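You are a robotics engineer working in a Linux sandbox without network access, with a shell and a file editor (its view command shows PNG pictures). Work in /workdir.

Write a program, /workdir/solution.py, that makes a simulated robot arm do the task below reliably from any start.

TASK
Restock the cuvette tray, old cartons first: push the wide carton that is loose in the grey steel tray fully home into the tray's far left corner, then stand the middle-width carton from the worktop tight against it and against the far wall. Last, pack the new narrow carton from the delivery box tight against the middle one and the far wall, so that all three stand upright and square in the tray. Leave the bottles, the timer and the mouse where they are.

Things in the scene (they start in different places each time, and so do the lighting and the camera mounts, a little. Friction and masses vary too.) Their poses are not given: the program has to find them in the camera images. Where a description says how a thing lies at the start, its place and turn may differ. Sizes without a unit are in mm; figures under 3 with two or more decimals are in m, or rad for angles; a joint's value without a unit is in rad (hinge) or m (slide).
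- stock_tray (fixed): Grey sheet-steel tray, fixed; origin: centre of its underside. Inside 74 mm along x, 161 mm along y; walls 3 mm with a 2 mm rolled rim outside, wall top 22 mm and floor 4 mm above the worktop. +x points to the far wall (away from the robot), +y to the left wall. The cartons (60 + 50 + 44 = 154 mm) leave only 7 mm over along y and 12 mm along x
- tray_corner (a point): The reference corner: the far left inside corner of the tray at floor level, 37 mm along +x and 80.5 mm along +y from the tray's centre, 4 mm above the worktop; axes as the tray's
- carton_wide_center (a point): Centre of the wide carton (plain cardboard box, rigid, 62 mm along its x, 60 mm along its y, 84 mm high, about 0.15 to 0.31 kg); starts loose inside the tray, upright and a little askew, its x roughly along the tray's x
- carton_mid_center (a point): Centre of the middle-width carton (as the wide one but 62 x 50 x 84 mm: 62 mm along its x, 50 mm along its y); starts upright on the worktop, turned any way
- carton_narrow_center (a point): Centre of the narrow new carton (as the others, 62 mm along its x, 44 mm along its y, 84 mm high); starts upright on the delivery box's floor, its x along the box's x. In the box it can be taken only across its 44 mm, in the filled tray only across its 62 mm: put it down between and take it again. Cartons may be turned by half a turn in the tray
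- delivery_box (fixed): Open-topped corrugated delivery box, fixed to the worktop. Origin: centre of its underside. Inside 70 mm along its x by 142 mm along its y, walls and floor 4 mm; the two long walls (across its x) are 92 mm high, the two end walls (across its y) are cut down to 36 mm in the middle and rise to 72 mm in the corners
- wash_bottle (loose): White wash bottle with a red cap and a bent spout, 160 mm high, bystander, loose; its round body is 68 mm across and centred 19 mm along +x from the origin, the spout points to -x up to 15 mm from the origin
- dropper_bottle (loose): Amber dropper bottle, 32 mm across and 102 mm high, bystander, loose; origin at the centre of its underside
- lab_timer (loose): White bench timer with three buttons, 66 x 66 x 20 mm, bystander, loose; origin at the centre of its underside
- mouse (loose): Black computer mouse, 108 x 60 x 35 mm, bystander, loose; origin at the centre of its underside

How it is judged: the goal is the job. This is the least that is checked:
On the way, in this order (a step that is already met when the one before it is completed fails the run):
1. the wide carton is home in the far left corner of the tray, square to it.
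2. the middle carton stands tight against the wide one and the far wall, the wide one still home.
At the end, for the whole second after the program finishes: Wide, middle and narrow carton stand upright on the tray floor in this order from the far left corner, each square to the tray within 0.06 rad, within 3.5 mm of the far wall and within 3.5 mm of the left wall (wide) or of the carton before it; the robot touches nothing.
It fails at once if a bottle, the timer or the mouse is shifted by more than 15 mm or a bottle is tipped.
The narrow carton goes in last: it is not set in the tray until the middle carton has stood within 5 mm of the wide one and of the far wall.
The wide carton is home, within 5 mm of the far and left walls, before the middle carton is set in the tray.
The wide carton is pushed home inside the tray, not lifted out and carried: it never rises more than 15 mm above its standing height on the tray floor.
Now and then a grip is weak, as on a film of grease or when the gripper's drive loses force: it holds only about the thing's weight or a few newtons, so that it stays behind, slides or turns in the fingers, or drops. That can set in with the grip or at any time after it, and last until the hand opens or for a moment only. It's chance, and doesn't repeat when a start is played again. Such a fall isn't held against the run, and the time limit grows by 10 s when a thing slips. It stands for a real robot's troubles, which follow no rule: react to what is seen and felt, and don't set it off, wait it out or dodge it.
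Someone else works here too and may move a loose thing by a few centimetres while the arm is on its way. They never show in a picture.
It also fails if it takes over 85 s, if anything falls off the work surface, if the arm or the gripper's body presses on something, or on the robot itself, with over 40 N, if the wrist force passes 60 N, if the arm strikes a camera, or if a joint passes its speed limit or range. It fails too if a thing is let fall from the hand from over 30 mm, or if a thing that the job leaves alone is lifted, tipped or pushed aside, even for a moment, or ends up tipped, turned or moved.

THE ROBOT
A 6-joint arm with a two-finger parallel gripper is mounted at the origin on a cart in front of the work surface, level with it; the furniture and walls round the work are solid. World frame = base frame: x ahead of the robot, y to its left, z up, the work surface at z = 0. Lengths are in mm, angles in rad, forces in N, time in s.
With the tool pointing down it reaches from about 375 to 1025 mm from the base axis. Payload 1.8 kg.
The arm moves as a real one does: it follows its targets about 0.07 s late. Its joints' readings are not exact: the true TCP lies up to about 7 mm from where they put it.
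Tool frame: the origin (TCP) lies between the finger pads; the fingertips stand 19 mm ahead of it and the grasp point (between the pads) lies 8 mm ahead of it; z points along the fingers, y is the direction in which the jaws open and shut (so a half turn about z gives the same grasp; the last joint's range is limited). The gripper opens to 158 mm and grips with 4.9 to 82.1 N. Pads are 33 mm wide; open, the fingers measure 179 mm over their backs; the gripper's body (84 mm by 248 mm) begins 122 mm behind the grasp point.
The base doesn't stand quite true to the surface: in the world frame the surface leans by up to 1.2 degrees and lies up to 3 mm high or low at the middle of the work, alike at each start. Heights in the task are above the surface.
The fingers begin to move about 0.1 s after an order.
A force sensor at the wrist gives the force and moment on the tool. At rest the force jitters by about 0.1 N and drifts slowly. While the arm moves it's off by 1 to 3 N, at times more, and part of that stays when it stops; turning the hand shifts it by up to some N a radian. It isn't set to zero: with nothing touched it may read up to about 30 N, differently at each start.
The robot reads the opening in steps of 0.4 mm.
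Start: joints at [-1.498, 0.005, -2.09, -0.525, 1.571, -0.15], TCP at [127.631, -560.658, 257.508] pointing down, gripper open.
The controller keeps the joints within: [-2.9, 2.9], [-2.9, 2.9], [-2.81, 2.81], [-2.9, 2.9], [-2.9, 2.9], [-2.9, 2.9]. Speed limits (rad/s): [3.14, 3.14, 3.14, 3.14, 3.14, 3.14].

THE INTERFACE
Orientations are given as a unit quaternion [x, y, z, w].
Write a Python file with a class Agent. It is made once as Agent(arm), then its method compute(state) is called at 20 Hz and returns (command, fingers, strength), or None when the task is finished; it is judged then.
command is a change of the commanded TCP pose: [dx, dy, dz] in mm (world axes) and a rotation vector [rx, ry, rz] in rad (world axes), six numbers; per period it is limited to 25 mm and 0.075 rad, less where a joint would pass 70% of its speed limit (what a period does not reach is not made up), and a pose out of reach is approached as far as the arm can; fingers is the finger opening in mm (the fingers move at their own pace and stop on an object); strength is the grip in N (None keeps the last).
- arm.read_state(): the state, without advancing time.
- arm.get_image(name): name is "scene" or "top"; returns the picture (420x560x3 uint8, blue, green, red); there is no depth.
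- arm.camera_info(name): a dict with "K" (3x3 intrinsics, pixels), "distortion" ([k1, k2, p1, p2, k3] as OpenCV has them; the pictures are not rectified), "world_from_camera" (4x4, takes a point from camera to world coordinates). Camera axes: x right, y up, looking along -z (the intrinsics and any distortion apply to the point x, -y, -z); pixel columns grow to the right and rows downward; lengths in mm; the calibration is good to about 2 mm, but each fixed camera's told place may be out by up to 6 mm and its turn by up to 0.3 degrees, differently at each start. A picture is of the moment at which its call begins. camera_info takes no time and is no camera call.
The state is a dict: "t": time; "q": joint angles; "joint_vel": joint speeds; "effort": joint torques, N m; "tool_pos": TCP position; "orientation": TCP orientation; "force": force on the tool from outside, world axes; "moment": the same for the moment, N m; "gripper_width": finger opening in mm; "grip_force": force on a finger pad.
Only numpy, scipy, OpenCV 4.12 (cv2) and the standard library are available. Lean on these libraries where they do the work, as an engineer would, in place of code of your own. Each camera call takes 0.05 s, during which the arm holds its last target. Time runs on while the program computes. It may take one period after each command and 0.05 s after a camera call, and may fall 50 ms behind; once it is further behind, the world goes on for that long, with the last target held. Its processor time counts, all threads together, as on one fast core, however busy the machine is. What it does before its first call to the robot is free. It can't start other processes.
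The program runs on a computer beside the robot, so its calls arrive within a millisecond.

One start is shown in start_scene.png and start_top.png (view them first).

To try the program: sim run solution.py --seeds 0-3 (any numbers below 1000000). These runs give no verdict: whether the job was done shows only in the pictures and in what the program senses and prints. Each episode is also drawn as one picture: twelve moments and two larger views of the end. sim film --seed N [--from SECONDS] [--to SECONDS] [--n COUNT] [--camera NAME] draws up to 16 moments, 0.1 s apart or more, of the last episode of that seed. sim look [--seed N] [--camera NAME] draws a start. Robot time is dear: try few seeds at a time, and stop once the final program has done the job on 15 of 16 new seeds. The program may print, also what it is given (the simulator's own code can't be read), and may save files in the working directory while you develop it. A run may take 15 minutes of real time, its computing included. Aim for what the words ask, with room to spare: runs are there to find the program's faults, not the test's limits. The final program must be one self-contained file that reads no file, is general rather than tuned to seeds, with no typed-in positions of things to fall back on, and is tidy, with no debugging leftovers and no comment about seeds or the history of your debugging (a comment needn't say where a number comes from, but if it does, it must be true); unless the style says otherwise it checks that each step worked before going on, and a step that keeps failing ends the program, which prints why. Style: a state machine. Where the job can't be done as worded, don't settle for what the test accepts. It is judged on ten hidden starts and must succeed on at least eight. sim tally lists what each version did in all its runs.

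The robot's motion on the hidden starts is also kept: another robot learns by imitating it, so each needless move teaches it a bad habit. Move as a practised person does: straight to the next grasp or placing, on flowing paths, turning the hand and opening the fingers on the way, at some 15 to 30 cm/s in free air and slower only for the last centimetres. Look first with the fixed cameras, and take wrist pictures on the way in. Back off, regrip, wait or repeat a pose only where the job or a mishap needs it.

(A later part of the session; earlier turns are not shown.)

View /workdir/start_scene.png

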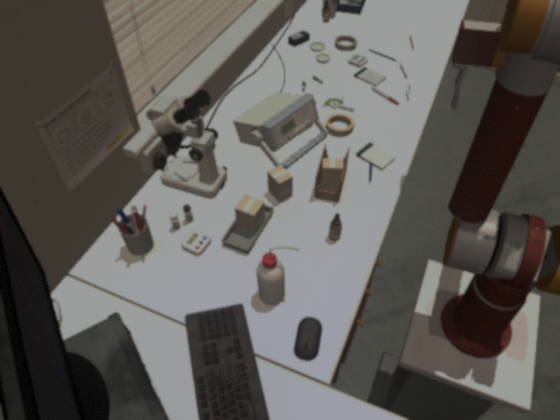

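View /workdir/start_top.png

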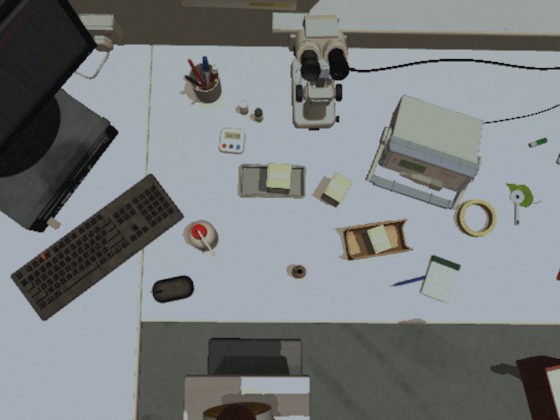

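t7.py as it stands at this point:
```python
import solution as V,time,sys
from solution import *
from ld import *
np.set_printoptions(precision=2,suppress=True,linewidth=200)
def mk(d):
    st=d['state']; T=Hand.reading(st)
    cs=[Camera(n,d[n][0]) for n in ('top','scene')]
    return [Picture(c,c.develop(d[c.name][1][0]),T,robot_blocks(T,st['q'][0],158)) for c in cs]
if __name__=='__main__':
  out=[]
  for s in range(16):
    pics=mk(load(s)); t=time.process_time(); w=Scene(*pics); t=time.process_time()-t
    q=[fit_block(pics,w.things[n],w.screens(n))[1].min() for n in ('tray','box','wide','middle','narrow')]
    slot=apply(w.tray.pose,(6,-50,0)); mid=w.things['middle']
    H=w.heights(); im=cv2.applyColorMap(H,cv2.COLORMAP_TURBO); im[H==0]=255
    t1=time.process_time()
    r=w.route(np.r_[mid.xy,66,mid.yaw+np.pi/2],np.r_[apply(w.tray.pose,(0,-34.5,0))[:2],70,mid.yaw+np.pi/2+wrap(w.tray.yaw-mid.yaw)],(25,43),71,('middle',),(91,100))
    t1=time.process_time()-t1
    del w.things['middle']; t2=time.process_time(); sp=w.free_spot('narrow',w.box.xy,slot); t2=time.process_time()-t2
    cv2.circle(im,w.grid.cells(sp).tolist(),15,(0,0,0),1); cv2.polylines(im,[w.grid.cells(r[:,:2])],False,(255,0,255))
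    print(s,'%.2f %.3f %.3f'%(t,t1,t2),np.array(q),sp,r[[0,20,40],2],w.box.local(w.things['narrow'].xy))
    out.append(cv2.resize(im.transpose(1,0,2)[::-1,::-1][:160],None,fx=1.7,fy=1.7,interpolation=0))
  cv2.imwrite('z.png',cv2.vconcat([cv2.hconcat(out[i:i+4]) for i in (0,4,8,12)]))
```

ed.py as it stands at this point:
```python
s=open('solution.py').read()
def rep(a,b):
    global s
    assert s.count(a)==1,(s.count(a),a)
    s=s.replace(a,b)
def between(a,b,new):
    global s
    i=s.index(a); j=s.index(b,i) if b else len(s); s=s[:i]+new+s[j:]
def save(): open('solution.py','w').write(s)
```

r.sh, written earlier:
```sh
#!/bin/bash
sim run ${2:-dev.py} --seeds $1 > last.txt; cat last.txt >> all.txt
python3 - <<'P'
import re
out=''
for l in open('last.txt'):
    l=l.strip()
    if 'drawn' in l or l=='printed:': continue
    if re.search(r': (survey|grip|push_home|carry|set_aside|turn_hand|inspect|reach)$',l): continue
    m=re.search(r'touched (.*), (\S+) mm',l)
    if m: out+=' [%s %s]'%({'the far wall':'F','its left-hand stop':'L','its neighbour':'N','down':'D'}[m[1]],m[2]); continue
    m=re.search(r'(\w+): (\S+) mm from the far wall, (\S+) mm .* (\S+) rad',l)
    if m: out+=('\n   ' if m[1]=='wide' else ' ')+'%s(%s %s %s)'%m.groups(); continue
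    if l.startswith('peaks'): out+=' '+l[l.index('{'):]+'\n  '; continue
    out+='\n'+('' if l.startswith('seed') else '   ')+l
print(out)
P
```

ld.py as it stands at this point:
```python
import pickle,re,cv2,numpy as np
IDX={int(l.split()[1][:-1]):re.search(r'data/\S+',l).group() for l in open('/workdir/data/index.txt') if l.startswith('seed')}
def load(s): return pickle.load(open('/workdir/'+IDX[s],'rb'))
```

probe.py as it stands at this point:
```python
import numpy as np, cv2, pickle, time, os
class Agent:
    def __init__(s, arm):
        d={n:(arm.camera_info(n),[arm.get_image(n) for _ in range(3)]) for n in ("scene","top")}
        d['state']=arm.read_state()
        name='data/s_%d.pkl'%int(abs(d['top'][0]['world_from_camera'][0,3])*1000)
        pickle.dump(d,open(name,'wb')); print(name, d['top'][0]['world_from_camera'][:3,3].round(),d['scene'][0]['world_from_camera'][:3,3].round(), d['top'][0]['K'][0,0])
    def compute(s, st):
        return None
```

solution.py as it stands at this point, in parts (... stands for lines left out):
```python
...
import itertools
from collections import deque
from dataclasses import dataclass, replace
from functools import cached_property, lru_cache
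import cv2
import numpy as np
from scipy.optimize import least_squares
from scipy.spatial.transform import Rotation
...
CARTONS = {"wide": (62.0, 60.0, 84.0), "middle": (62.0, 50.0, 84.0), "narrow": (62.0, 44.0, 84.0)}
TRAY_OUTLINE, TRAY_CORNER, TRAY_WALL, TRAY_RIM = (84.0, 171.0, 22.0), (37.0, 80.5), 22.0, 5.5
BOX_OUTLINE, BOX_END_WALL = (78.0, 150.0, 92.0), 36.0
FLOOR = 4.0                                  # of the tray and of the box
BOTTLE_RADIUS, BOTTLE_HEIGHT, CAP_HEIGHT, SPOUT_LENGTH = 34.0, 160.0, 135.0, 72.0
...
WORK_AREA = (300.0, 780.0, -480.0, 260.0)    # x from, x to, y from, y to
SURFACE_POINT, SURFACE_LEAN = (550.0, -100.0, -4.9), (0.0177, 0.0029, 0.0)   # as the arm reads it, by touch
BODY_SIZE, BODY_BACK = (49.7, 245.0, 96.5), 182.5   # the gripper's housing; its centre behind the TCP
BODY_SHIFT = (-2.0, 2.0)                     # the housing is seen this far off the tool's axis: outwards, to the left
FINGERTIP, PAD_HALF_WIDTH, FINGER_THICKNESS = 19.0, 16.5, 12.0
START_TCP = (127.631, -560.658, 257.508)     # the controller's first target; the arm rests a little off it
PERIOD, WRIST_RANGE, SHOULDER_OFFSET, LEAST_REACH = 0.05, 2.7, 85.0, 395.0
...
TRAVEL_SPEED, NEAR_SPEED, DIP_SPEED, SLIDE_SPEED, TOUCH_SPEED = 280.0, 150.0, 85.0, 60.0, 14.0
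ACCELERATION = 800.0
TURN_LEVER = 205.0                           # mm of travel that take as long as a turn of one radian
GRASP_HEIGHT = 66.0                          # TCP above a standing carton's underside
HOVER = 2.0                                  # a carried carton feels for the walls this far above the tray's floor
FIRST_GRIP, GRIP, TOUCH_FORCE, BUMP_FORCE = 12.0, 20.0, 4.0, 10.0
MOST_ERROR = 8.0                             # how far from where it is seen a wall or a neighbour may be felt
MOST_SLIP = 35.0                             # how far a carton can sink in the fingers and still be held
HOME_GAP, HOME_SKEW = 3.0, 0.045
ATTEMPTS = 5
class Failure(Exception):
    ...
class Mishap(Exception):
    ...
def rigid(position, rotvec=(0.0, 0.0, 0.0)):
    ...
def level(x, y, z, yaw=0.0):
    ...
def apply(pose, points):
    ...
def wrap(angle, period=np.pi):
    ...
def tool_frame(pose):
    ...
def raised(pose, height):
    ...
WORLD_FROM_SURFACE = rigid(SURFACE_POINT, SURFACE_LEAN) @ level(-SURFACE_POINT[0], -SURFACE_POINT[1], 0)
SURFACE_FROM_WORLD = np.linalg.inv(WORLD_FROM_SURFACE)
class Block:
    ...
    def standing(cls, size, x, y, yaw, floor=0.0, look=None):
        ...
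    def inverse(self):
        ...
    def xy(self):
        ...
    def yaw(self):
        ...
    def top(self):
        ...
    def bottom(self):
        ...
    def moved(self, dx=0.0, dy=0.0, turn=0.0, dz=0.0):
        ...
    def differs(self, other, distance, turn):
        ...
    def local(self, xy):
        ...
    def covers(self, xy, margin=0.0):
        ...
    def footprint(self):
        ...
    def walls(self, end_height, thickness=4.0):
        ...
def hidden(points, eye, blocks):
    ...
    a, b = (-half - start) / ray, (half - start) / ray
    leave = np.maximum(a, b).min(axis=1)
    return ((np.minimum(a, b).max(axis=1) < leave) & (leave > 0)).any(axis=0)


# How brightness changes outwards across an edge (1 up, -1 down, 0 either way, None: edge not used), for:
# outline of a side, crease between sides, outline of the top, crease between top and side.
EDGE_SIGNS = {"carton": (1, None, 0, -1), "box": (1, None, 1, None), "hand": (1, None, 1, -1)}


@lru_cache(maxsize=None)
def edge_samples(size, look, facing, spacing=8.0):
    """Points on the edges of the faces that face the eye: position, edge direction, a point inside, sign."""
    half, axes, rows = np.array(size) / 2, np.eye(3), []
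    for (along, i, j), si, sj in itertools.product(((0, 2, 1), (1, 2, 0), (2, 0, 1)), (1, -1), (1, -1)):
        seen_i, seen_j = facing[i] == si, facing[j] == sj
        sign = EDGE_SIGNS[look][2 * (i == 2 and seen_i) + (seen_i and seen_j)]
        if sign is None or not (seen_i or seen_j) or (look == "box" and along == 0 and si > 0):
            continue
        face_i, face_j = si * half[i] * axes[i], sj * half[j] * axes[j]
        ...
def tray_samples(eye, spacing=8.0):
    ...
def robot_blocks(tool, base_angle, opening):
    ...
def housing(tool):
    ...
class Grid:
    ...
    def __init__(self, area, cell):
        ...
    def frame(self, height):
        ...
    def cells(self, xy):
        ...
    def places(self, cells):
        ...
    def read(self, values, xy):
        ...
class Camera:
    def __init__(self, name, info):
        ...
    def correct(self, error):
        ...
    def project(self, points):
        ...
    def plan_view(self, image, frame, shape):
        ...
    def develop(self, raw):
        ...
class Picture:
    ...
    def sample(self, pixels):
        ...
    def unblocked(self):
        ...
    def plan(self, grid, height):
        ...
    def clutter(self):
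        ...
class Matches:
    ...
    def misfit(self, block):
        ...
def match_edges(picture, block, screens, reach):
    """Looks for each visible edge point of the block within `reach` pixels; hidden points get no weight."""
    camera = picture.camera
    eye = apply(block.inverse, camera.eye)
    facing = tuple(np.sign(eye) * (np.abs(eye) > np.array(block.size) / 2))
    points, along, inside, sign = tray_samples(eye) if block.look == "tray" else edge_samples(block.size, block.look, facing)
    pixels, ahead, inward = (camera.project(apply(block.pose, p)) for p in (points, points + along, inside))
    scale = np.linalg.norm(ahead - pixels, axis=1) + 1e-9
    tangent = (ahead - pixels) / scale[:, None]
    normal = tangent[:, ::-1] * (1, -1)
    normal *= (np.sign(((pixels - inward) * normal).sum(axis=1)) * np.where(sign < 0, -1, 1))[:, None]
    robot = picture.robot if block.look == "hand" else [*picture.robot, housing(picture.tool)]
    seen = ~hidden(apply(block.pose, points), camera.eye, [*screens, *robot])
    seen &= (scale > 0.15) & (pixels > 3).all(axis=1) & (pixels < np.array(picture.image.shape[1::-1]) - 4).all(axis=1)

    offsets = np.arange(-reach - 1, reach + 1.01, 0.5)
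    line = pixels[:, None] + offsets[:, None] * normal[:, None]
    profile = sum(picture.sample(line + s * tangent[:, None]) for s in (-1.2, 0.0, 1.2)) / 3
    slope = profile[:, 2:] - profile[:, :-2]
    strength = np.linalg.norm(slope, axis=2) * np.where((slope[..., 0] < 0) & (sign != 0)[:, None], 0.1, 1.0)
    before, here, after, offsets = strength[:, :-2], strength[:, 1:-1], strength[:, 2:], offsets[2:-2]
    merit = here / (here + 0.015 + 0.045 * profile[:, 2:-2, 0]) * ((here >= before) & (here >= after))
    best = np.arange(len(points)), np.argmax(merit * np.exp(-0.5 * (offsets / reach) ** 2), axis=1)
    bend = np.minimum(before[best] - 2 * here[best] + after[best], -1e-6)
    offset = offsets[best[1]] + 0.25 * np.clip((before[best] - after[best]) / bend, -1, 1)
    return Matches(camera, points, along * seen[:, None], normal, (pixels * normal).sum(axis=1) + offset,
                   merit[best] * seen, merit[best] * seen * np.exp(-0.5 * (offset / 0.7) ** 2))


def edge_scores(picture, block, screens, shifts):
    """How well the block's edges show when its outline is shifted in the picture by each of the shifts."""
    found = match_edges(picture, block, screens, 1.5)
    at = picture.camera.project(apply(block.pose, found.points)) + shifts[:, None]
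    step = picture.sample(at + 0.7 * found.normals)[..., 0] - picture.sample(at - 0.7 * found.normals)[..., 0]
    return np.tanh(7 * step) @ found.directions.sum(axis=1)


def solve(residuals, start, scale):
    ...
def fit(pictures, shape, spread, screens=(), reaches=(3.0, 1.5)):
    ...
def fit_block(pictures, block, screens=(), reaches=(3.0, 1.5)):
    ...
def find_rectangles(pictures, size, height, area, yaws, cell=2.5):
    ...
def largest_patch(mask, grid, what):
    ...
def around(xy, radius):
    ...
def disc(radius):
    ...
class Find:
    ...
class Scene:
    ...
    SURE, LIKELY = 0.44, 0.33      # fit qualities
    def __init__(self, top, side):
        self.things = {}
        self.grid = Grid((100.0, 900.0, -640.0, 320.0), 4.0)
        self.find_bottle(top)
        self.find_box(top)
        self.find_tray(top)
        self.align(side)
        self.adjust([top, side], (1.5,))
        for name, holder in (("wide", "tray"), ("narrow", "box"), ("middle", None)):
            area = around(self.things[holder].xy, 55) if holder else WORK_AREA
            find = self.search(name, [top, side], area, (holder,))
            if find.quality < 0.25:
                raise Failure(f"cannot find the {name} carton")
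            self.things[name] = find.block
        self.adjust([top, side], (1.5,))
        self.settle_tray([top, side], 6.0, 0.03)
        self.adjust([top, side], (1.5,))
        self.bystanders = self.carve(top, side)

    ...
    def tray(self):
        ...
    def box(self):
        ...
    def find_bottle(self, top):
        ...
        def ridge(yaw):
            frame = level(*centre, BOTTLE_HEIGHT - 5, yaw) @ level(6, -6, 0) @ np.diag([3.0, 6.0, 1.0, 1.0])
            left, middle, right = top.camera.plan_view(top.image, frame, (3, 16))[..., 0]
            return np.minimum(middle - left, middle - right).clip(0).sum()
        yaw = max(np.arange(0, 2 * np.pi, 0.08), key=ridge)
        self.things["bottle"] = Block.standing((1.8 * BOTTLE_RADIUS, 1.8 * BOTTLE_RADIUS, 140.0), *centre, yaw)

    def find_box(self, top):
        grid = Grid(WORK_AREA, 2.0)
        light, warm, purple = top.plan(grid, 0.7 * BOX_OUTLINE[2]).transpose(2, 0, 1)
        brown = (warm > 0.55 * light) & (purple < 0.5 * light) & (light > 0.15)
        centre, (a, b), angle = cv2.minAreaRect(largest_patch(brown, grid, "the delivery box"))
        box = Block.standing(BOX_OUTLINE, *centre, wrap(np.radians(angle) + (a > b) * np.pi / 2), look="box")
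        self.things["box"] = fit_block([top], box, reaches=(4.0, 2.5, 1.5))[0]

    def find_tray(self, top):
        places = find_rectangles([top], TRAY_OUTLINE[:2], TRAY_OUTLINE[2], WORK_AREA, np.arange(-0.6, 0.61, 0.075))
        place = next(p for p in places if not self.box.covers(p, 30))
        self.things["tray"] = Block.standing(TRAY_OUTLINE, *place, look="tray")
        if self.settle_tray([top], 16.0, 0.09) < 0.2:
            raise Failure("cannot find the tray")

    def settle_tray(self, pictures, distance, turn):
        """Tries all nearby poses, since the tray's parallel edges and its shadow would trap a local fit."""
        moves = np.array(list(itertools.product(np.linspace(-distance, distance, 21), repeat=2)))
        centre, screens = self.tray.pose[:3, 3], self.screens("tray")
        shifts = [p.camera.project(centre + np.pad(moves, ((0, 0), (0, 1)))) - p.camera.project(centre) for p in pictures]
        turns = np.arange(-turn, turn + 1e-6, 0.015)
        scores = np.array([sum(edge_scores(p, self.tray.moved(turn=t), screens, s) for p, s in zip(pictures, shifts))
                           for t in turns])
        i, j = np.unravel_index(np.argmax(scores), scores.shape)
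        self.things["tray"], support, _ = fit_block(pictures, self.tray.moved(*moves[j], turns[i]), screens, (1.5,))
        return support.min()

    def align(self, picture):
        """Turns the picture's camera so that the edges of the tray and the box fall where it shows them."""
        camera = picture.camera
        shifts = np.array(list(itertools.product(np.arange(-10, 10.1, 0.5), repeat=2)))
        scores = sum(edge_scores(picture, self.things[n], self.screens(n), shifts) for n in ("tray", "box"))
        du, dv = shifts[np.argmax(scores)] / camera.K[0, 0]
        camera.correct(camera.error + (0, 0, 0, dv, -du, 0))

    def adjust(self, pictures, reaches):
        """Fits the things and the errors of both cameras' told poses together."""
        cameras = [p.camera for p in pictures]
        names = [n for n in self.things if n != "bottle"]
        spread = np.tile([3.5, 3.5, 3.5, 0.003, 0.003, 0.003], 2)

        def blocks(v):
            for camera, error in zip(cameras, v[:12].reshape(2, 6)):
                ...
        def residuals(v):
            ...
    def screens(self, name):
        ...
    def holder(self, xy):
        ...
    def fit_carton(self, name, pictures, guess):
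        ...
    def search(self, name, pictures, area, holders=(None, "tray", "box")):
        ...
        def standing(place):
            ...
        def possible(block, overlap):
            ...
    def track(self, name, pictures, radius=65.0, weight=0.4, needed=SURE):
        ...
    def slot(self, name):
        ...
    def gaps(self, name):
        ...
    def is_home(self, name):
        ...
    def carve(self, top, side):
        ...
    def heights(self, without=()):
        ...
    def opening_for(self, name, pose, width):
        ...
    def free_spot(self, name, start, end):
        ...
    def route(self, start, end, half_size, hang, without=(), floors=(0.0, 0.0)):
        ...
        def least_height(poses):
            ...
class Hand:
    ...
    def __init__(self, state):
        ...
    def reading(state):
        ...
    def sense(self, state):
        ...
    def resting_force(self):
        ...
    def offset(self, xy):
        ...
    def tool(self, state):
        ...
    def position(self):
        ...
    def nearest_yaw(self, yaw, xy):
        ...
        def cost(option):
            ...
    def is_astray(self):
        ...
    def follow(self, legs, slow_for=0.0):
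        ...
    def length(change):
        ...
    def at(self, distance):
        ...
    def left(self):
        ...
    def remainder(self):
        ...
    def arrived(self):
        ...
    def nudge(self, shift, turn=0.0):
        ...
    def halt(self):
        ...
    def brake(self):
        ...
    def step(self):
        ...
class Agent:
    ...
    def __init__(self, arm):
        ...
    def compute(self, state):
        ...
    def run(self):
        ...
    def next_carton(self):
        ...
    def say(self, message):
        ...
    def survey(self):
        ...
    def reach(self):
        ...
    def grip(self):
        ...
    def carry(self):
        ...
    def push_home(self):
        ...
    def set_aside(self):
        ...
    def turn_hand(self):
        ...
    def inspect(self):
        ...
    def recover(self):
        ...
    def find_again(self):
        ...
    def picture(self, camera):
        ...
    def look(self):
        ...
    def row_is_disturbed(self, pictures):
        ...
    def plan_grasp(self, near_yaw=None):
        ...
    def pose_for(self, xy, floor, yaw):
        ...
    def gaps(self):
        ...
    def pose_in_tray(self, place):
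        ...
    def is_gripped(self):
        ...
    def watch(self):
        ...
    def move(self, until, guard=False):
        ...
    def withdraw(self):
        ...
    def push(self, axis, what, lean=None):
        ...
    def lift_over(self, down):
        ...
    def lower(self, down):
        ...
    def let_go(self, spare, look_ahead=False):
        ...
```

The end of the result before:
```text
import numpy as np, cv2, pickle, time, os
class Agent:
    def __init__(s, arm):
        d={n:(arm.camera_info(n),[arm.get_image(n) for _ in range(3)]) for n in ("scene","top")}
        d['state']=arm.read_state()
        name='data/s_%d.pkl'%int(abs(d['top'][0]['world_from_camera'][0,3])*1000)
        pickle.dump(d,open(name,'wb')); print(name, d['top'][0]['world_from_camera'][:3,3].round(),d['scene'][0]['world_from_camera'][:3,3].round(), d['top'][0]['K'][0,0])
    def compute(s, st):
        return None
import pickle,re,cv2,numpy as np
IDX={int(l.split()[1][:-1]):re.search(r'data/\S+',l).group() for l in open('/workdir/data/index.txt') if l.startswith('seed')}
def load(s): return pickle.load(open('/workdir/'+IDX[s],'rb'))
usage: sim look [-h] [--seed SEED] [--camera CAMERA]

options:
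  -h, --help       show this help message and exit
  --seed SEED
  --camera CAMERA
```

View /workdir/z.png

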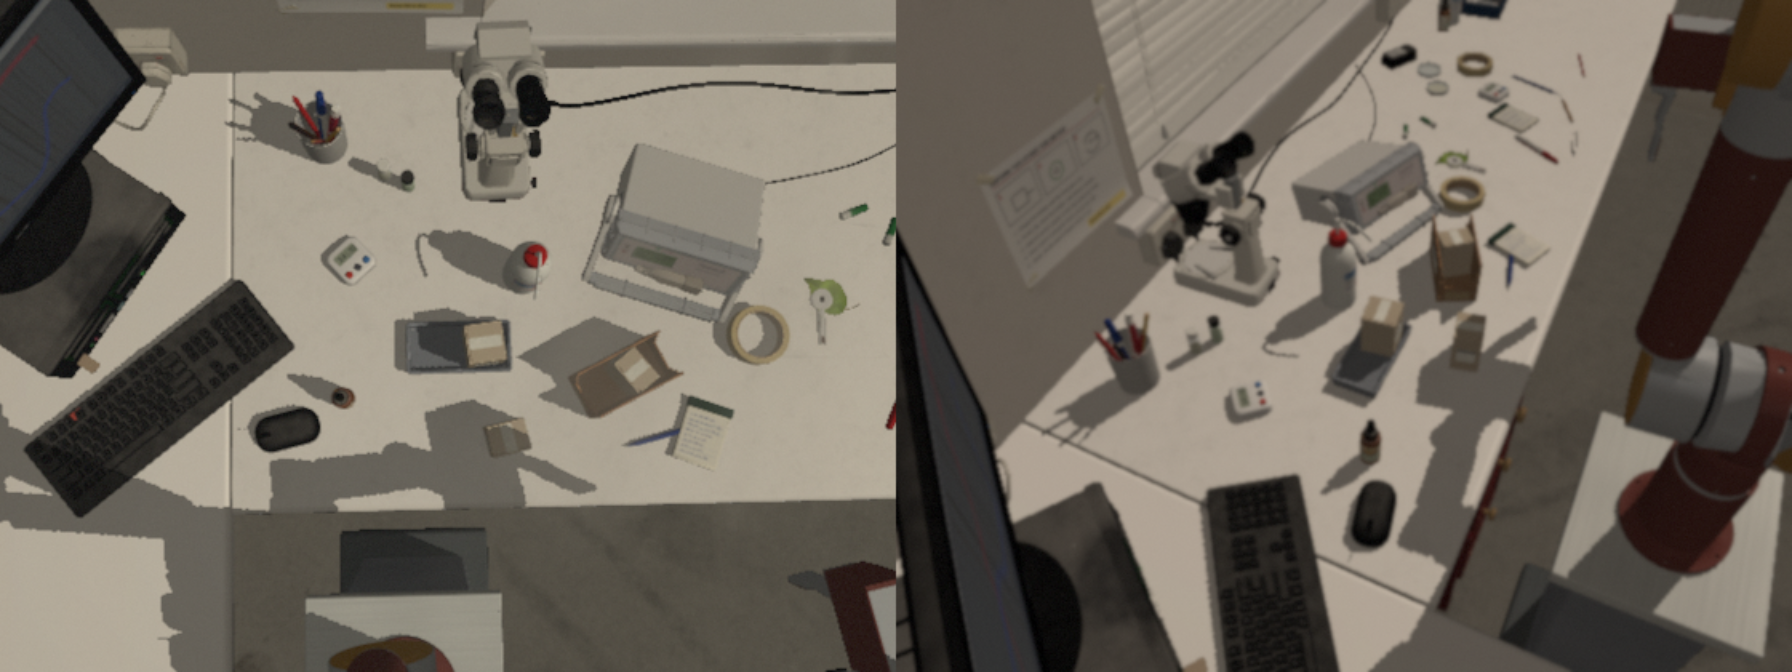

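```bash
cd /workdir && sed -i 's/for _ in range(3)/for _ in range(1)/' probe.py && time sim run probe.py --seeds 16-63 > p.txt; python3 - <<'E'
import re
t=open('/workdir/p.txt').read()
L=re.findall(r'seed (\d+): ran.*?(data/s_\d+.pkl)',t,re.S); print(len(L),len({b for a,b in L}))
old=open('/workdir/data/index.txt').read(); print([b for a,b in L if b in old])
open('/workdir/data/index.txt','a').write(''.join('seed %s: %s\n'%x for x in L))
E
head -5 p.txt; cat draw.py
```

```text
48 48
[]
seed 16: ran (1.4 s)
  peaks (forces smoothed over 0.04 s; joint_speed as a share of its limit): {'wrist_N': 0.16, 'joint_speed': 0.0}
  printed:
    data/s_389437.pkl [ 389.  -93. 1387.] [ 221.  641. 1051.] 517.3291836025436
seed 17: ran (1.4 s)
import cv2,numpy as np
def draw(V,pic,blocks,screens,centre,half=(80,60),f=4):
    c=pic.camera; u,v=c.project(centre)[0].astype(int); u0,v0=u-half[0],v-half[1]
    im=cv2.transform(pic.image,np.linalg.inv(np.array([[1/3,1/3,1/3],[-1.5,0,1.5],[1,-2,1]])))*200
    im=np.clip(cv2.warpAffine(im,np.array([[f,0,-u0*f],[0,f,-v0*f]],float),(half[0]*2*f,half[1]*2*f),flags=cv2.INTER_CUBIC),0,255).astype(np.uint8)
    for b,sc in zip(blocks,screens):
        m=V.match_edges(pic,b,sc,1.5)
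        if len(m.points)==0: continue
        for p,s in zip(c.project(V.apply(b.pose,m.points)),m.support):
            cv2.circle(im,tuple(((p-(u0,v0))*f).round().astype(int).tolist()),1,(0,255,0) if s>.3 else (0,0,255),-1)
    return im

real	0m44.552s
user	0m0.027s
sys	0m0.004s
```

```bash
cd /workdir && cat > t30.py <<'E'
import solution as V,time,sys
from solution import *
from ld import *
from t7 import mk
from multiprocessing import Pool
np.set_printoptions(precision=2,suppress=True,linewidth=200)
def one(s):
    d=load(s); pics=mk(d); t=time.process_time(); w=Scene.__new__(Scene); msg=''
    try: w.__init__(*pics)
    except Failure as e: msg=str(e)
    t=time.process_time()-t
    q=[fit_block(pics,w.things[n],w.screens(n))[1].min() if n in w.things else 0 for n in ('tray','box','wide','middle','narrow')]
    c=pics[0].camera; im=cv2.remap(d['top'][1][0],*c.maps,cv2.INTER_LINEAR); f=1.3
    im=cv2.resize(im,None,fx=f,fy=f)
    for n,b in w.things.items():
        top=np.c_[b.footprint(),[b.top]*4]
        cv2.polylines(im,[(c.project(top)*f).round().astype(np.int32)],True,{'wide':(255,0,0),'middle':(0,160,0),'narrow':(0,0,255)}.get(n,(255,0,255)))
    u,v=(c.project([(540,-130,0)])[0]*f).astype(int); im=im[v-130:v+120,u-195:u+195].copy(); cv2.putText(im,str(s),(3,20),0,.7,(0,0,255),2)
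    return '%d %.2f %s %s %s'%(s,t,np.array(q),'<<<' if min(q)<.36 else '',msg),im
if __name__=='__main__':
    S=range(int(sys.argv[1]),int(sys.argv[2])) if sys.argv[1].isdigit() else eval(sys.argv[1])
    R=Pool(4).map(one,S); print('\n'.join(r[0] for r in R)); out=[r[1] for r in R]
    for k in range(0,len(out),25):
        o=out[k:k+25]; o+=[o[0]*0]*(-len(o)%5)
        cv2.imwrite('z%d.png'%(k//25),cv2.vconcat([cv2.hconcat(o[i:i+5]) for i in range(0,len(o),5)]))
E
nproc; time python3 t30.py 16 64
```

View /workdir/z0.png

View /workdir/z1.png

```text
4
16 4.47 [0.41 0.73 0.66 0.66 0.6 ]  
17 4.69 [0.38 0.66 0.6  0.62 0.49]  
18 4.05 [0.52 0.64 0.59 0.62 0.54]  
19 4.29 [0.48 0.71 0.6  0.58 0.56]  
20 1.29 [0.24 0.09 0.28 0.   0.  ] <<< cannot find the narrow carton
21 3.89 [0.43 0.7  0.64 0.67 0.57]  
22 4.06 [0.52 0.73 0.6  0.66 0.71]  
23 4.67 [0.46 0.73 0.48 0.54 0.55]  
24 3.09 [0.51 0.71 0.63 0.54 0.57]  
25 4.73 [0.28 0.47 0.32 0.31 0.25] <<< 
26 3.60 [0.54 0.71 0.61 0.65 0.56]  
27 1.89 [0.4  0.64 0.62 0.67 0.61]  
28 3.27 [0.43 0.69 0.61 0.6  0.58]  
29 4.28 [0.51 0.73 0.6  0.59 0.61]  
30 3.92 [0.35 0.68 0.58 0.58 0.54] <<< 
31 4.55 [0.38 0.63 0.59 0.62 0.59]  
32 2.64 [0.52 0.74 0.67 0.59 0.53]  
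33 4.20 [0.47 0.72 0.62 0.68 0.61]  
34 5.28 [0.42 0.68 0.57 0.57 0.62]  
35 4.45 [0.46 0.74 0.65 0.65 0.6 ]  
36 4.84 [0.52 0.72 0.62 0.66 0.58]  
37 3.91 [0.43 0.71 0.53 0.64 0.47]  
38 4.14 [0.49 0.74 0.62 0.69 0.58]  
39 4.66 [0.54 0.74 0.61 0.66 0.56]  
40 3.95 [0.49 0.72 0.63 0.56 0.55]  
41 3.72 [0.43 0.07 0.57 0.63 0.69] <<< 
42 4.93 [0.42 0.68 0.62 0.65 0.61]  
43 4.62 [0.47 0.71 0.59 0.67 0.67]  
44 3.44 [0.46 0.66 0.58 0.66 0.57]  
45 4.53 [0.49 0.68 0.48 0.64 0.56]  
46 4.50 [0.51 0.71 0.58 0.68 0.62]  
47 3.44 [0.53 0.74 0.63 0.62 0.52]  
48 4.12 [0.41 0.7  0.59 0.62 0.54]  
49 3.58 [0.51 0.74 0.6  0.62 0.64]  
50 3.78 [0.43 0.73 0.54 0.62 0.57]  
51 4.19 [0.53 0.68 0.54 0.58 0.63]  
52 5.26 [0.4  0.72 0.47 0.54 0.39]  
53 4.72 [0.4  0.69 0.42 0.6  0.53]  
54 4.16 [0.42 0.72 0.57 0.62 0.55]  
55 4.08 [0.36 0.55 0.63 0.64 0.51] <<< 
56 5.13 [0.42 0.67 0.54 0.64 0.48]  
57 3.94 [0.53 0.76 0.62 0.69 0.64]  
58 5.20 [0.31 0.54 0.42 0.42 0.4 ] <<< 
59 3.45 [0.51 0.72 0.58 0.71 0.57]  
60 2.50 [0.36 0.69 0.48 0.58 0.49]  
61 4.11 [0.48 0.75 0.63 0.63 0.49]  
62 3.98 [0.5  0.72 0.63 0.66 0.52]  
63 2.26 [0.36 0.67 0.61 0.57 0.56] <<< 

real	0m49.811s
user	3m16.445s
sys	0m0.450s
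```

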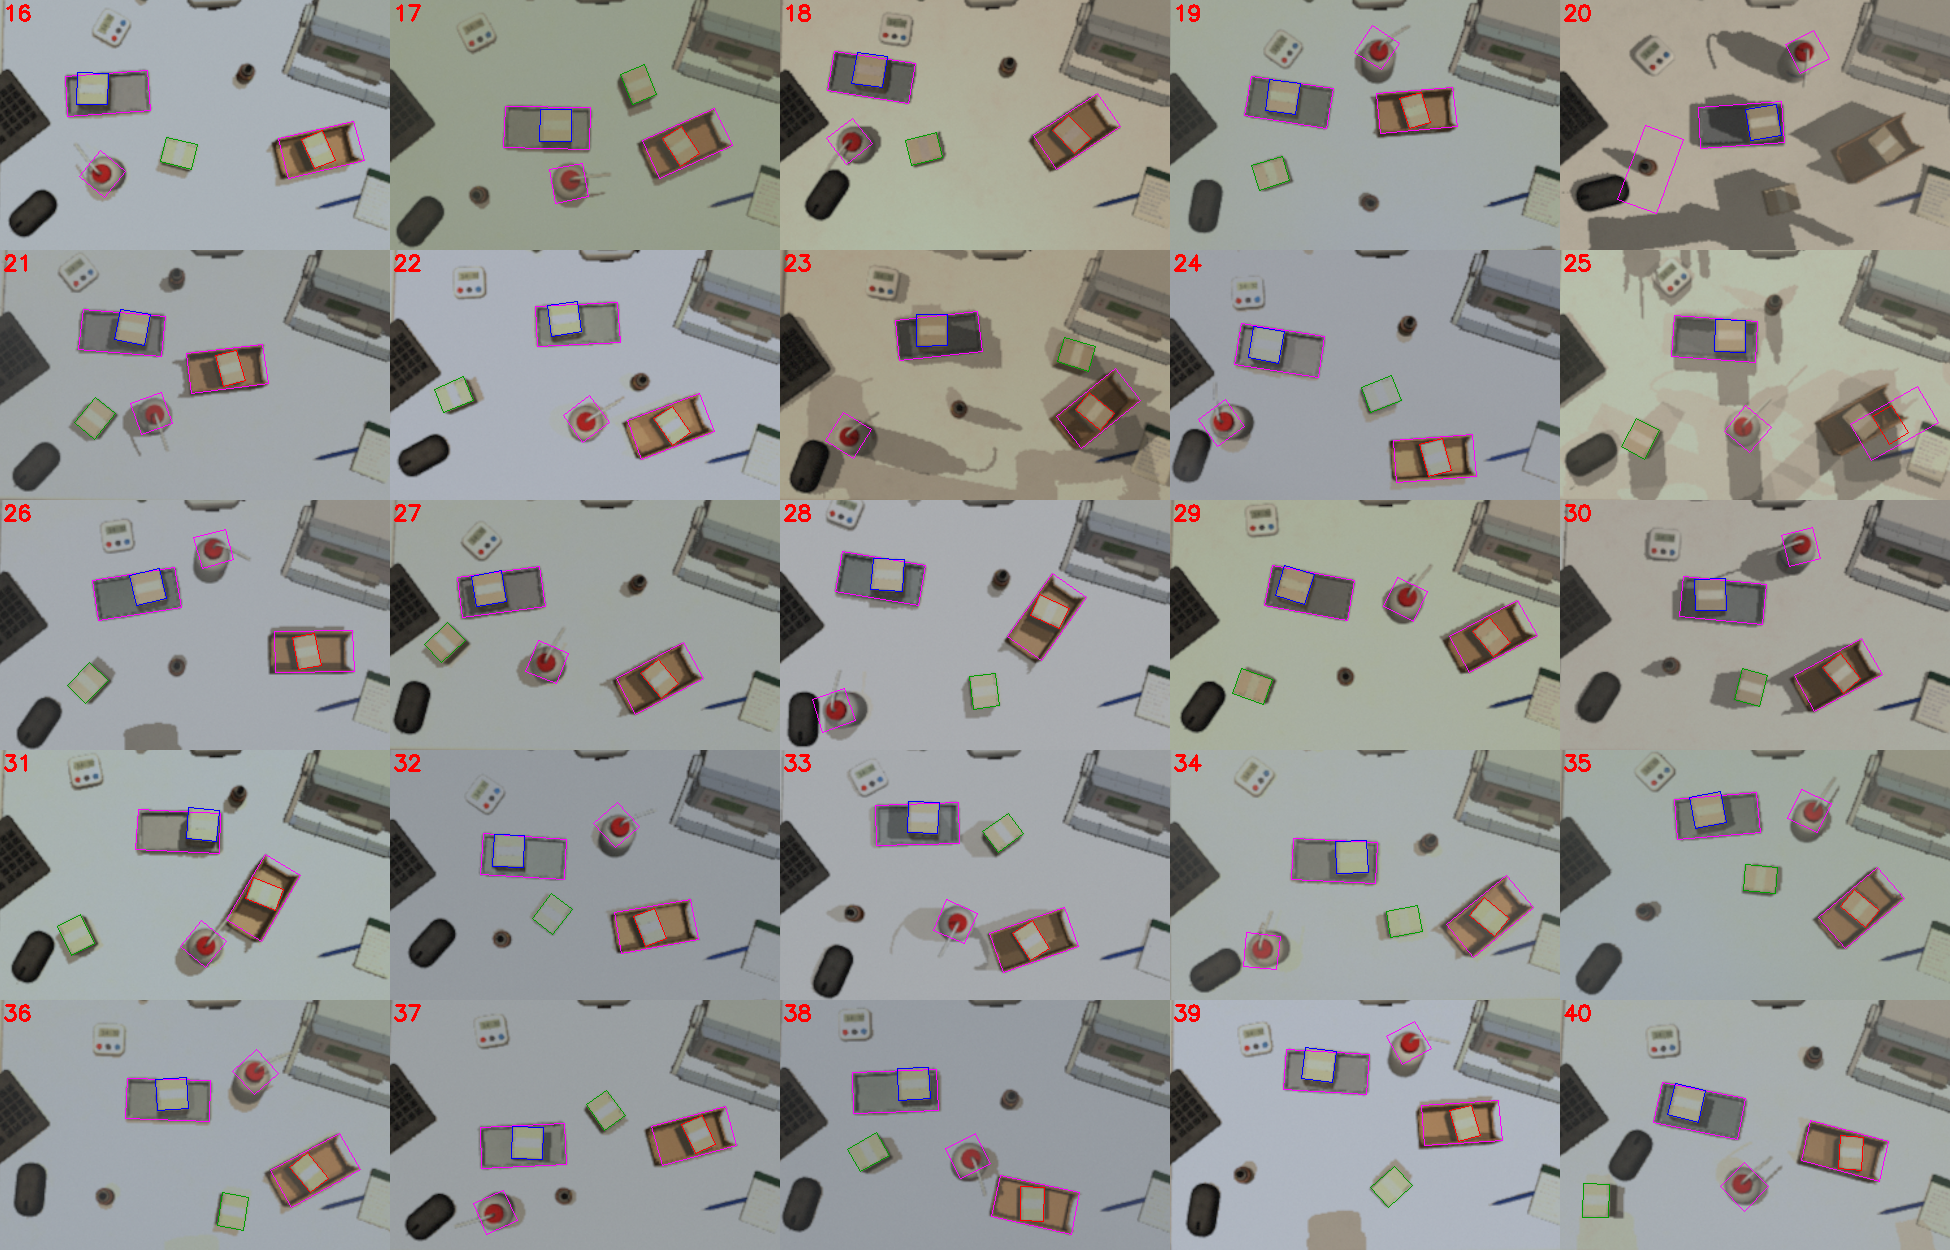

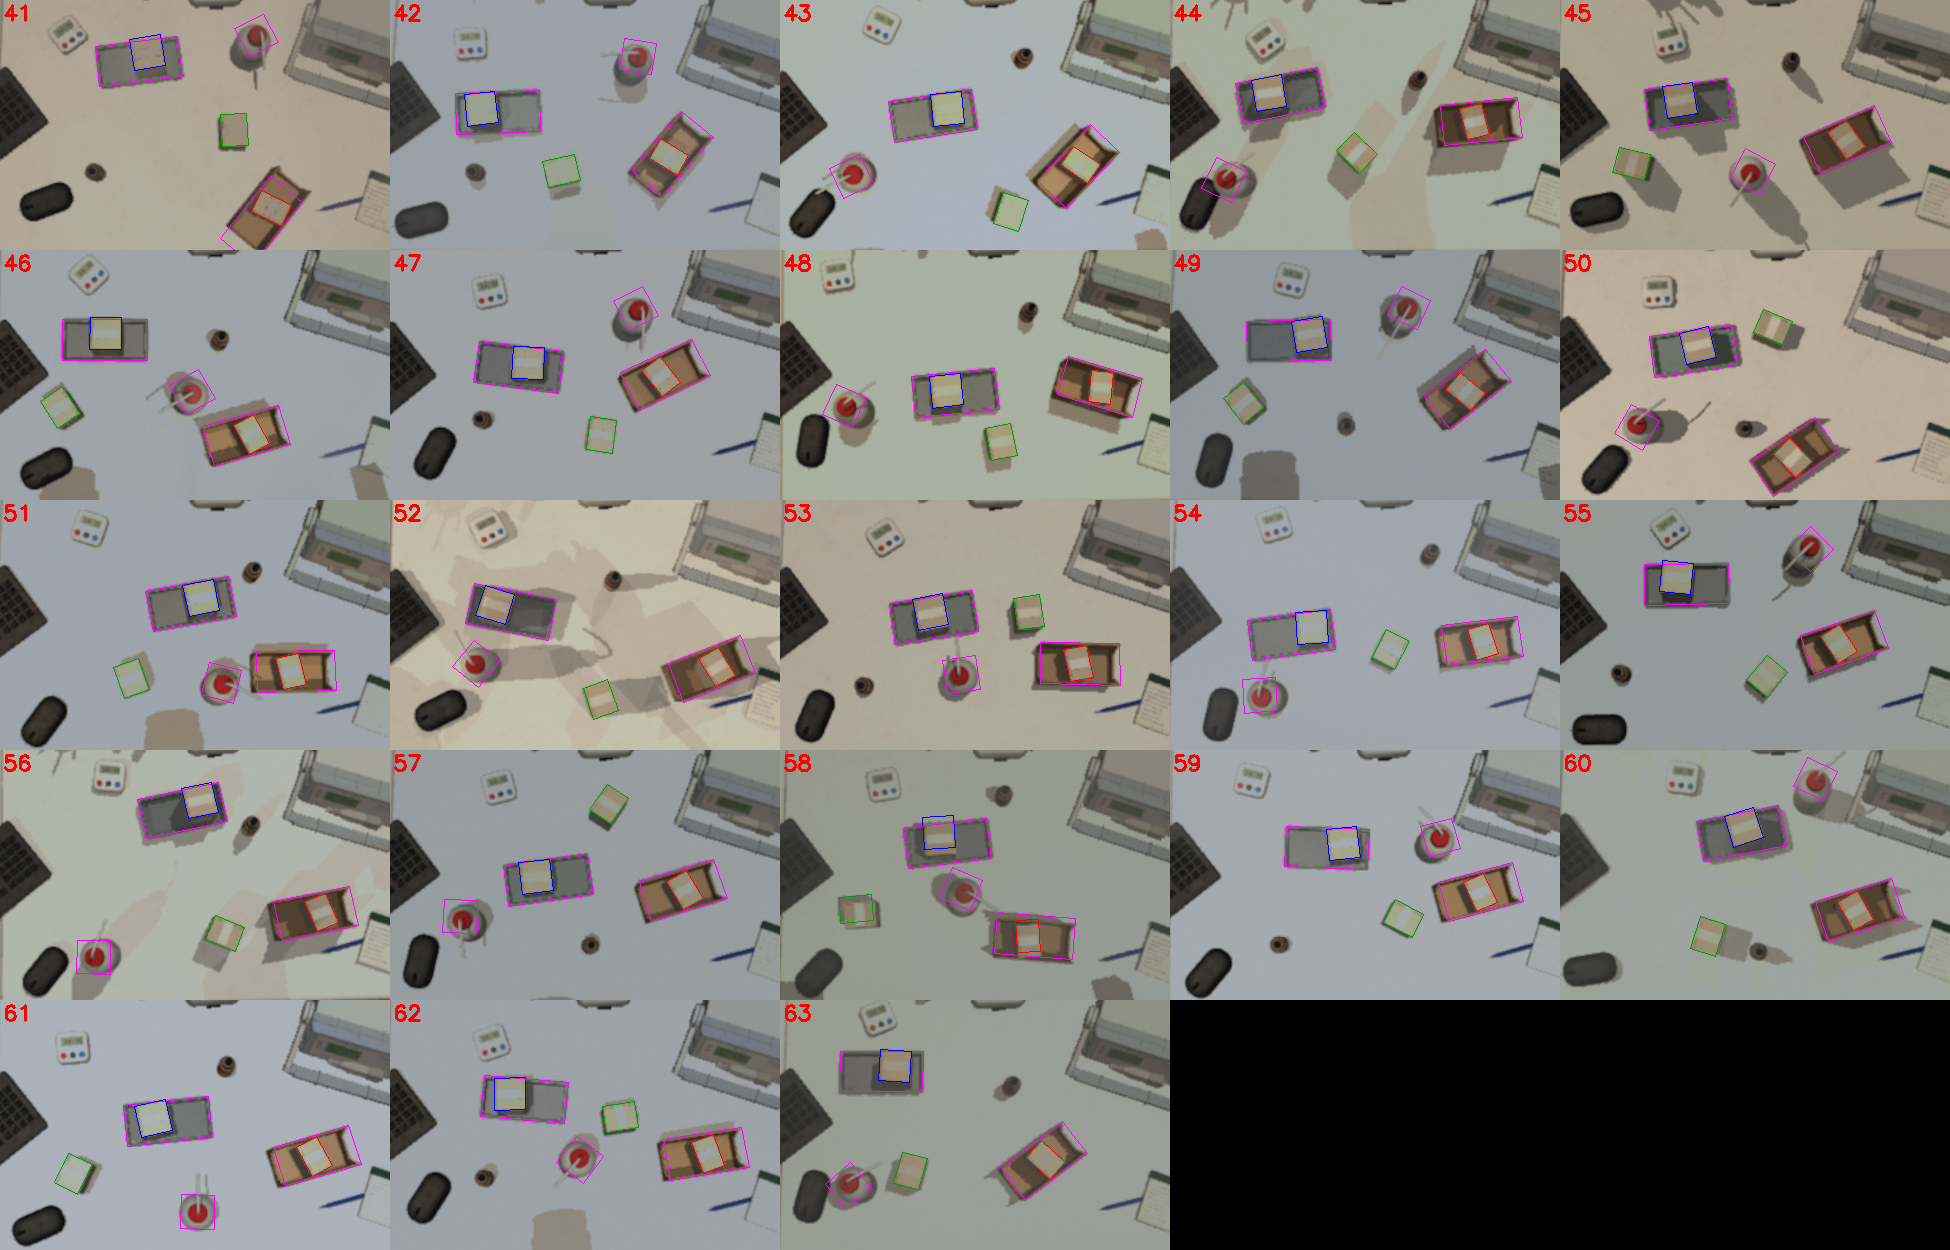

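```bash
cd /workdir && cat > t31.py <<'E'
from t30 import *
out=[]
for s in (20,25,41,58,52,23,44,13,1,56):
    top=mk(load(s))[0]; g=Grid((260,780,-520,260),2.0)
    l,w,p=top.plan(g,64).transpose(2,0,1)
    F=lambda a:np.clip(a*255,0,255).astype(np.uint8).T[::-1,::-1]
    im=cv2.vconcat([F(l*.8).copy(),F(w/(l+.05)*1.2+.1).copy()]); cv2.putText(im,str(s),(3,20),0,.7,255,2); out.append(im)
cv2.imwrite('z.png',cv2.vconcat([cv2.hconcat(out[:5]),cv2.hconcat(out[5:])]))
E
python3 t31.py
```

View /workdir/z.png

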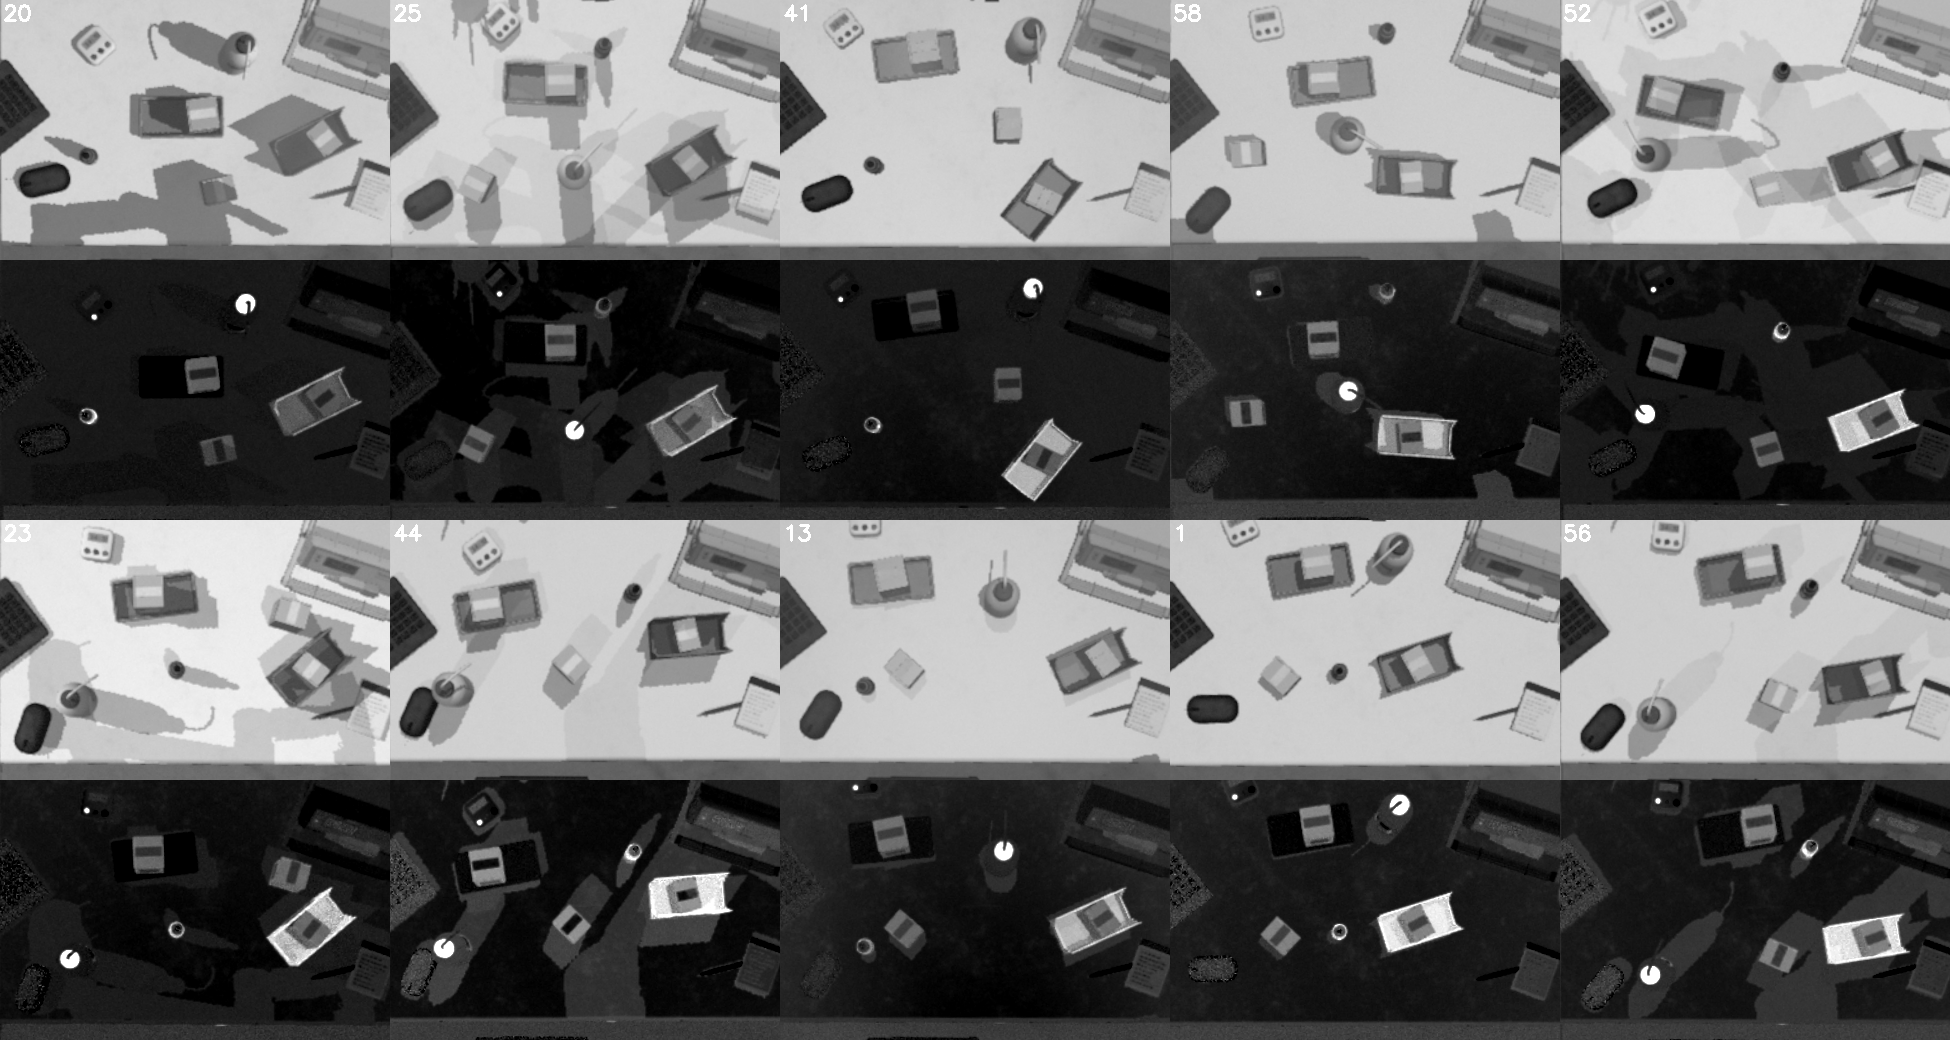

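```bash
cd /workdir && cat > e34.py <<'E'
from ed import *
rep('''EDGE_SIGNS = {"carton": (1, None, 0, -1), "box": (1, None, 1, None), "hand": (1, None, 1, -1)}
''','''EDGE_SIGNS = {"carton": (1, None, 0, -1), "box": (1, None, 1, None), "hand": (1, None, 1, -1)}


def brightness(colours, block):
    """What EDGE_SIGNS speak of. The brown box may be as bright as a shadow beside it, so there it is paleness."""
    return -colours[..., 1] if block.look == "box" else colours[..., 0]
''')
rep("np.where((slope[..., 0] < 0) & (sign != 0)[:, None], 0.1, 1.0)","np.where((brightness(slope, block) < 0) & (sign != 0)[:, None], 0.1, 1.0)")
rep("""    step = picture.sample(at + 0.7 * found.normals)[..., 0] - picture.sample(at - 0.7 * found.normals)[..., 0]
    return np.tanh(7 * step) @""","""    step = picture.sample(at + 0.7 * found.normals) - picture.sample(at - 0.7 * found.normals)
    return np.tanh(7 * brightness(step, block)) @""")
between("    def find_box(self","    def align(self",'''    def find_box(self, top):
        """The box is the largest brown patch; its long axis is the one along which the patch is brownest."""
        def brownness(frame, shape):
            light, warm, _ = top.camera.plan_view(top.image, frame, shape).transpose(2, 0, 1)
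            return np.clip(warm / (light + 0.1), 0, 0.5)
        grid, height = Grid(WORK_AREA, 3.0), 0.6 * BOX_OUTLINE[2]
        middle = grid.places(cv2.minMaxLoc(cv2.blur(brownness(grid.frame(height), grid.shape), (33, 33)))[3])
        near, places = Grid(around((0, 0), 135), 3.0), []
        for yaw in np.arange(-np.pi / 2, np.pi / 2, 0.08):
            turned = level(*middle, 0, yaw)
            sums = cv2.blur(brownness(turned @ near.frame(height), near.shape), (26, 52))
            _, best, _, cell = cv2.minMaxLoc(sums[25:-25, 25:-25])
            places.append((best, *apply(turned, (*near.places(np.add(cell, 25)), 0))[:2], yaw))
        self.things["box"] = Block.standing(BOX_OUTLINE, *max(places)[1:], look="box")
        if self.settle("box", [top], 14.0, 0.12) < 0.25:
            raise Failure("cannot find the delivery box")

    def find_tray(self, top):
        places = find_rectangles([top], TRAY_OUTLINE[:2], TRAY_OUTLINE[2], WORK_AREA, np.arange(-0.6, 0.61, 0.075))
        place = next(p for p in places if not self.box.covers(p, 30))
        self.things["tray"] = Block.standing(TRAY_OUTLINE, *place, look="tray")
        if self.settle("tray", [top], 16.0, 0.09) < 0.2:
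            raise Failure("cannot find the tray")

    def settle(self, name, pictures, distance, turn):
        """Tries all nearby poses of the tray or the box, whose parallel edges and shadows would trap a local fit."""
        block, screens = self.things[name], self.screens(name)
        moves = np.array(list(itertools.product(np.linspace(-distance, distance, 21), repeat=2)))
        places = block.pose[:3, 3] + np.pad(moves, ((0, 0), (0, 1)))
        shifts = [p.camera.project(places) - p.camera.project(block.pose[:3, 3]) for p in pictures]
        turns = np.arange(-turn, turn + 1e-6, 0.015)
        scores = np.array([sum(edge_scores(p, block.moved(turn=t), screens, s) for p, s in zip(pictures, shifts))
                           for t in turns])
        i, j = np.unravel_index(np.argmax(scores), scores.shape)
        self.things[name], support, _ = fit_block(pictures, block.moved(*moves[j], turns[i]), screens, (1.5,))
        return support.min()

''')
rep("self.settle_tray([top, side], 6.0, 0.03)",'self.settle("tray", [top, side], 6.0, 0.03)')
save()
E
python3 e34.py; sed -i '1i import os; os.environ["OPENBLAS_NUM_THREADS"]="1"' t30.py; time python3 t30.py 0 64
```

```text
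0 0.58 [0.52 0.73 0.61 0.51 0.52]  
1 0.58 [0.36 0.51 0.56 0.59 0.43]  
2 0.56 [0.42 0.7  0.61 0.62 0.46]  
3 0.55 [0.51 0.75 0.57 0.62 0.6 ]  
4 0.58 [0.49 0.63 0.6  0.7  0.52]  
5 0.58 [0.59 0.64 0.66 0.69 0.64]  
6 0.59 [0.46 0.53 0.63 0.64 0.57]  
7 0.59 [0.53 0.52 0.57 0.61 0.6 ]  
8 0.59 [0.5  0.74 0.6  0.63 0.54]  
9 0.58 [0.42 0.6  0.59 0.64 0.59]  
10 0.57 [0.37 0.51 0.54 0.58 0.51]  
11 0.53 [0.46 0.73 0.48 0.56 0.53]  
12 0.55 [0.54 0.7  0.61 0.67 0.62]  
13 0.56 [0.47 0.55 0.57 0.62 0.55]  
14 0.57 [0.46 0.47 0.5  0.63 0.52]  
15 0.60 [0.56 0.62 0.64 0.6  0.58]  
16 0.58 [0.42 0.5  0.66 0.66 0.6 ]  
17 0.57 [0.38 0.53 0.6  0.62 0.48]  
18 0.59 [0.5  0.67 0.59 0.63 0.53]  
19 0.58 [0.48 0.67 0.59 0.58 0.55]  
20 0.59 [0.43 0.68 0.44 0.52 0.5 ]  
21 0.58 [0.43 0.69 0.65 0.67 0.58]  
22 0.58 [0.52 0.73 0.59 0.66 0.71]  
23 0.57 [0.46 0.73 0.48 0.55 0.55]  
24 0.59 [0.52 0.72 0.62 0.54 0.57]  
25 0.62 [0.49 0.63 0.54 0.59 0.47]  
26 0.61 [0.54 0.71 0.6  0.65 0.56]  
27 0.59 [0.4  0.62 0.62 0.67 0.62]  
28 0.60 [0.43 0.69 0.61 0.6  0.58]  
29 0.60 [0.51 0.53 0.59 0.59 0.61]  
30 0.60 [0.35 0.62 0.58 0.59 0.54] <<< 
31 0.60 [0.38 0.57 0.59 0.63 0.59]  
32 0.60 [0.52 0.68 0.67 0.58 0.52]  
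33 0.59 [0.47 0.72 0.62 0.67 0.61]  
34 0.58 [0.42 0.45 0.39 0.5  0.39]  
35 0.59 [0.46 0.74 0.64 0.65 0.6 ]  
36 0.58 [0.52 0.6  0.62 0.66 0.58]  
37 0.56 [0.43 0.7  0.53 0.64 0.47]  
38 0.57 [0.49 0.74 0.62 0.69 0.58]  
39 0.59 [0.54 0.72 0.62 0.66 0.56]  
40 0.61 [0.48 0.7  0.62 0.57 0.55]  
41 0.59 [0.43 0.73 0.58 0.62 0.69]  
42 0.60 [0.42 0.58 0.62 0.65 0.6 ]  
43 0.60 [0.48 0.42 0.59 0.66 0.26] <<< 
44 0.60 [0.46 0.65 0.58 0.66 0.57]  
45 0.60 [0.49 0.68 0.48 0.64 0.56]  
46 0.61 [0.5  0.65 0.59 0.68 0.54]  
47 0.60 [0.52 0.74 0.63 0.62 0.52]  
48 0.59 [0.31 0.55 0.39 0.44 0.36] <<< 
49 0.60 [0.5  0.7  0.6  0.62 0.54]  
50 0.59 [0.42 0.73 0.54 0.61 0.57]  
51 0.60 [0.53 0.65 0.54 0.58 0.63]  
52 0.60 [0.4  0.72 0.47 0.54 0.39]  
53 0.58 [0.4  0.57 0.47 0.6  0.54]  
54 0.59 [0.42 0.6  0.58 0.63 0.55]  
55 0.60 [0.36 0.49 0.63 0.65 0.51] <<< 
56 0.61 [0.43 0.5  0.54 0.64 0.53]  
57 0.59 [0.53 0.76 0.62 0.69 0.64]  
58 0.59 [0.49 0.67 0.56 0.65 0.55]  
59 0.60 [0.51 0.67 0.57 0.71 0.57]  
60 0.60 [0.36 0.69 0.47 0.58 0.49] <<< 
61 0.58 [0.48 0.56 0.62 0.63 0.46]  
62 0.57 [0.51 0.67 0.63 0.65 0.5 ]  
63 0.59 [0.36 0.59 0.61 0.57 0.56] <<< 

real	0m10.903s
user	0m40.108s
sys	0m0.711s
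```

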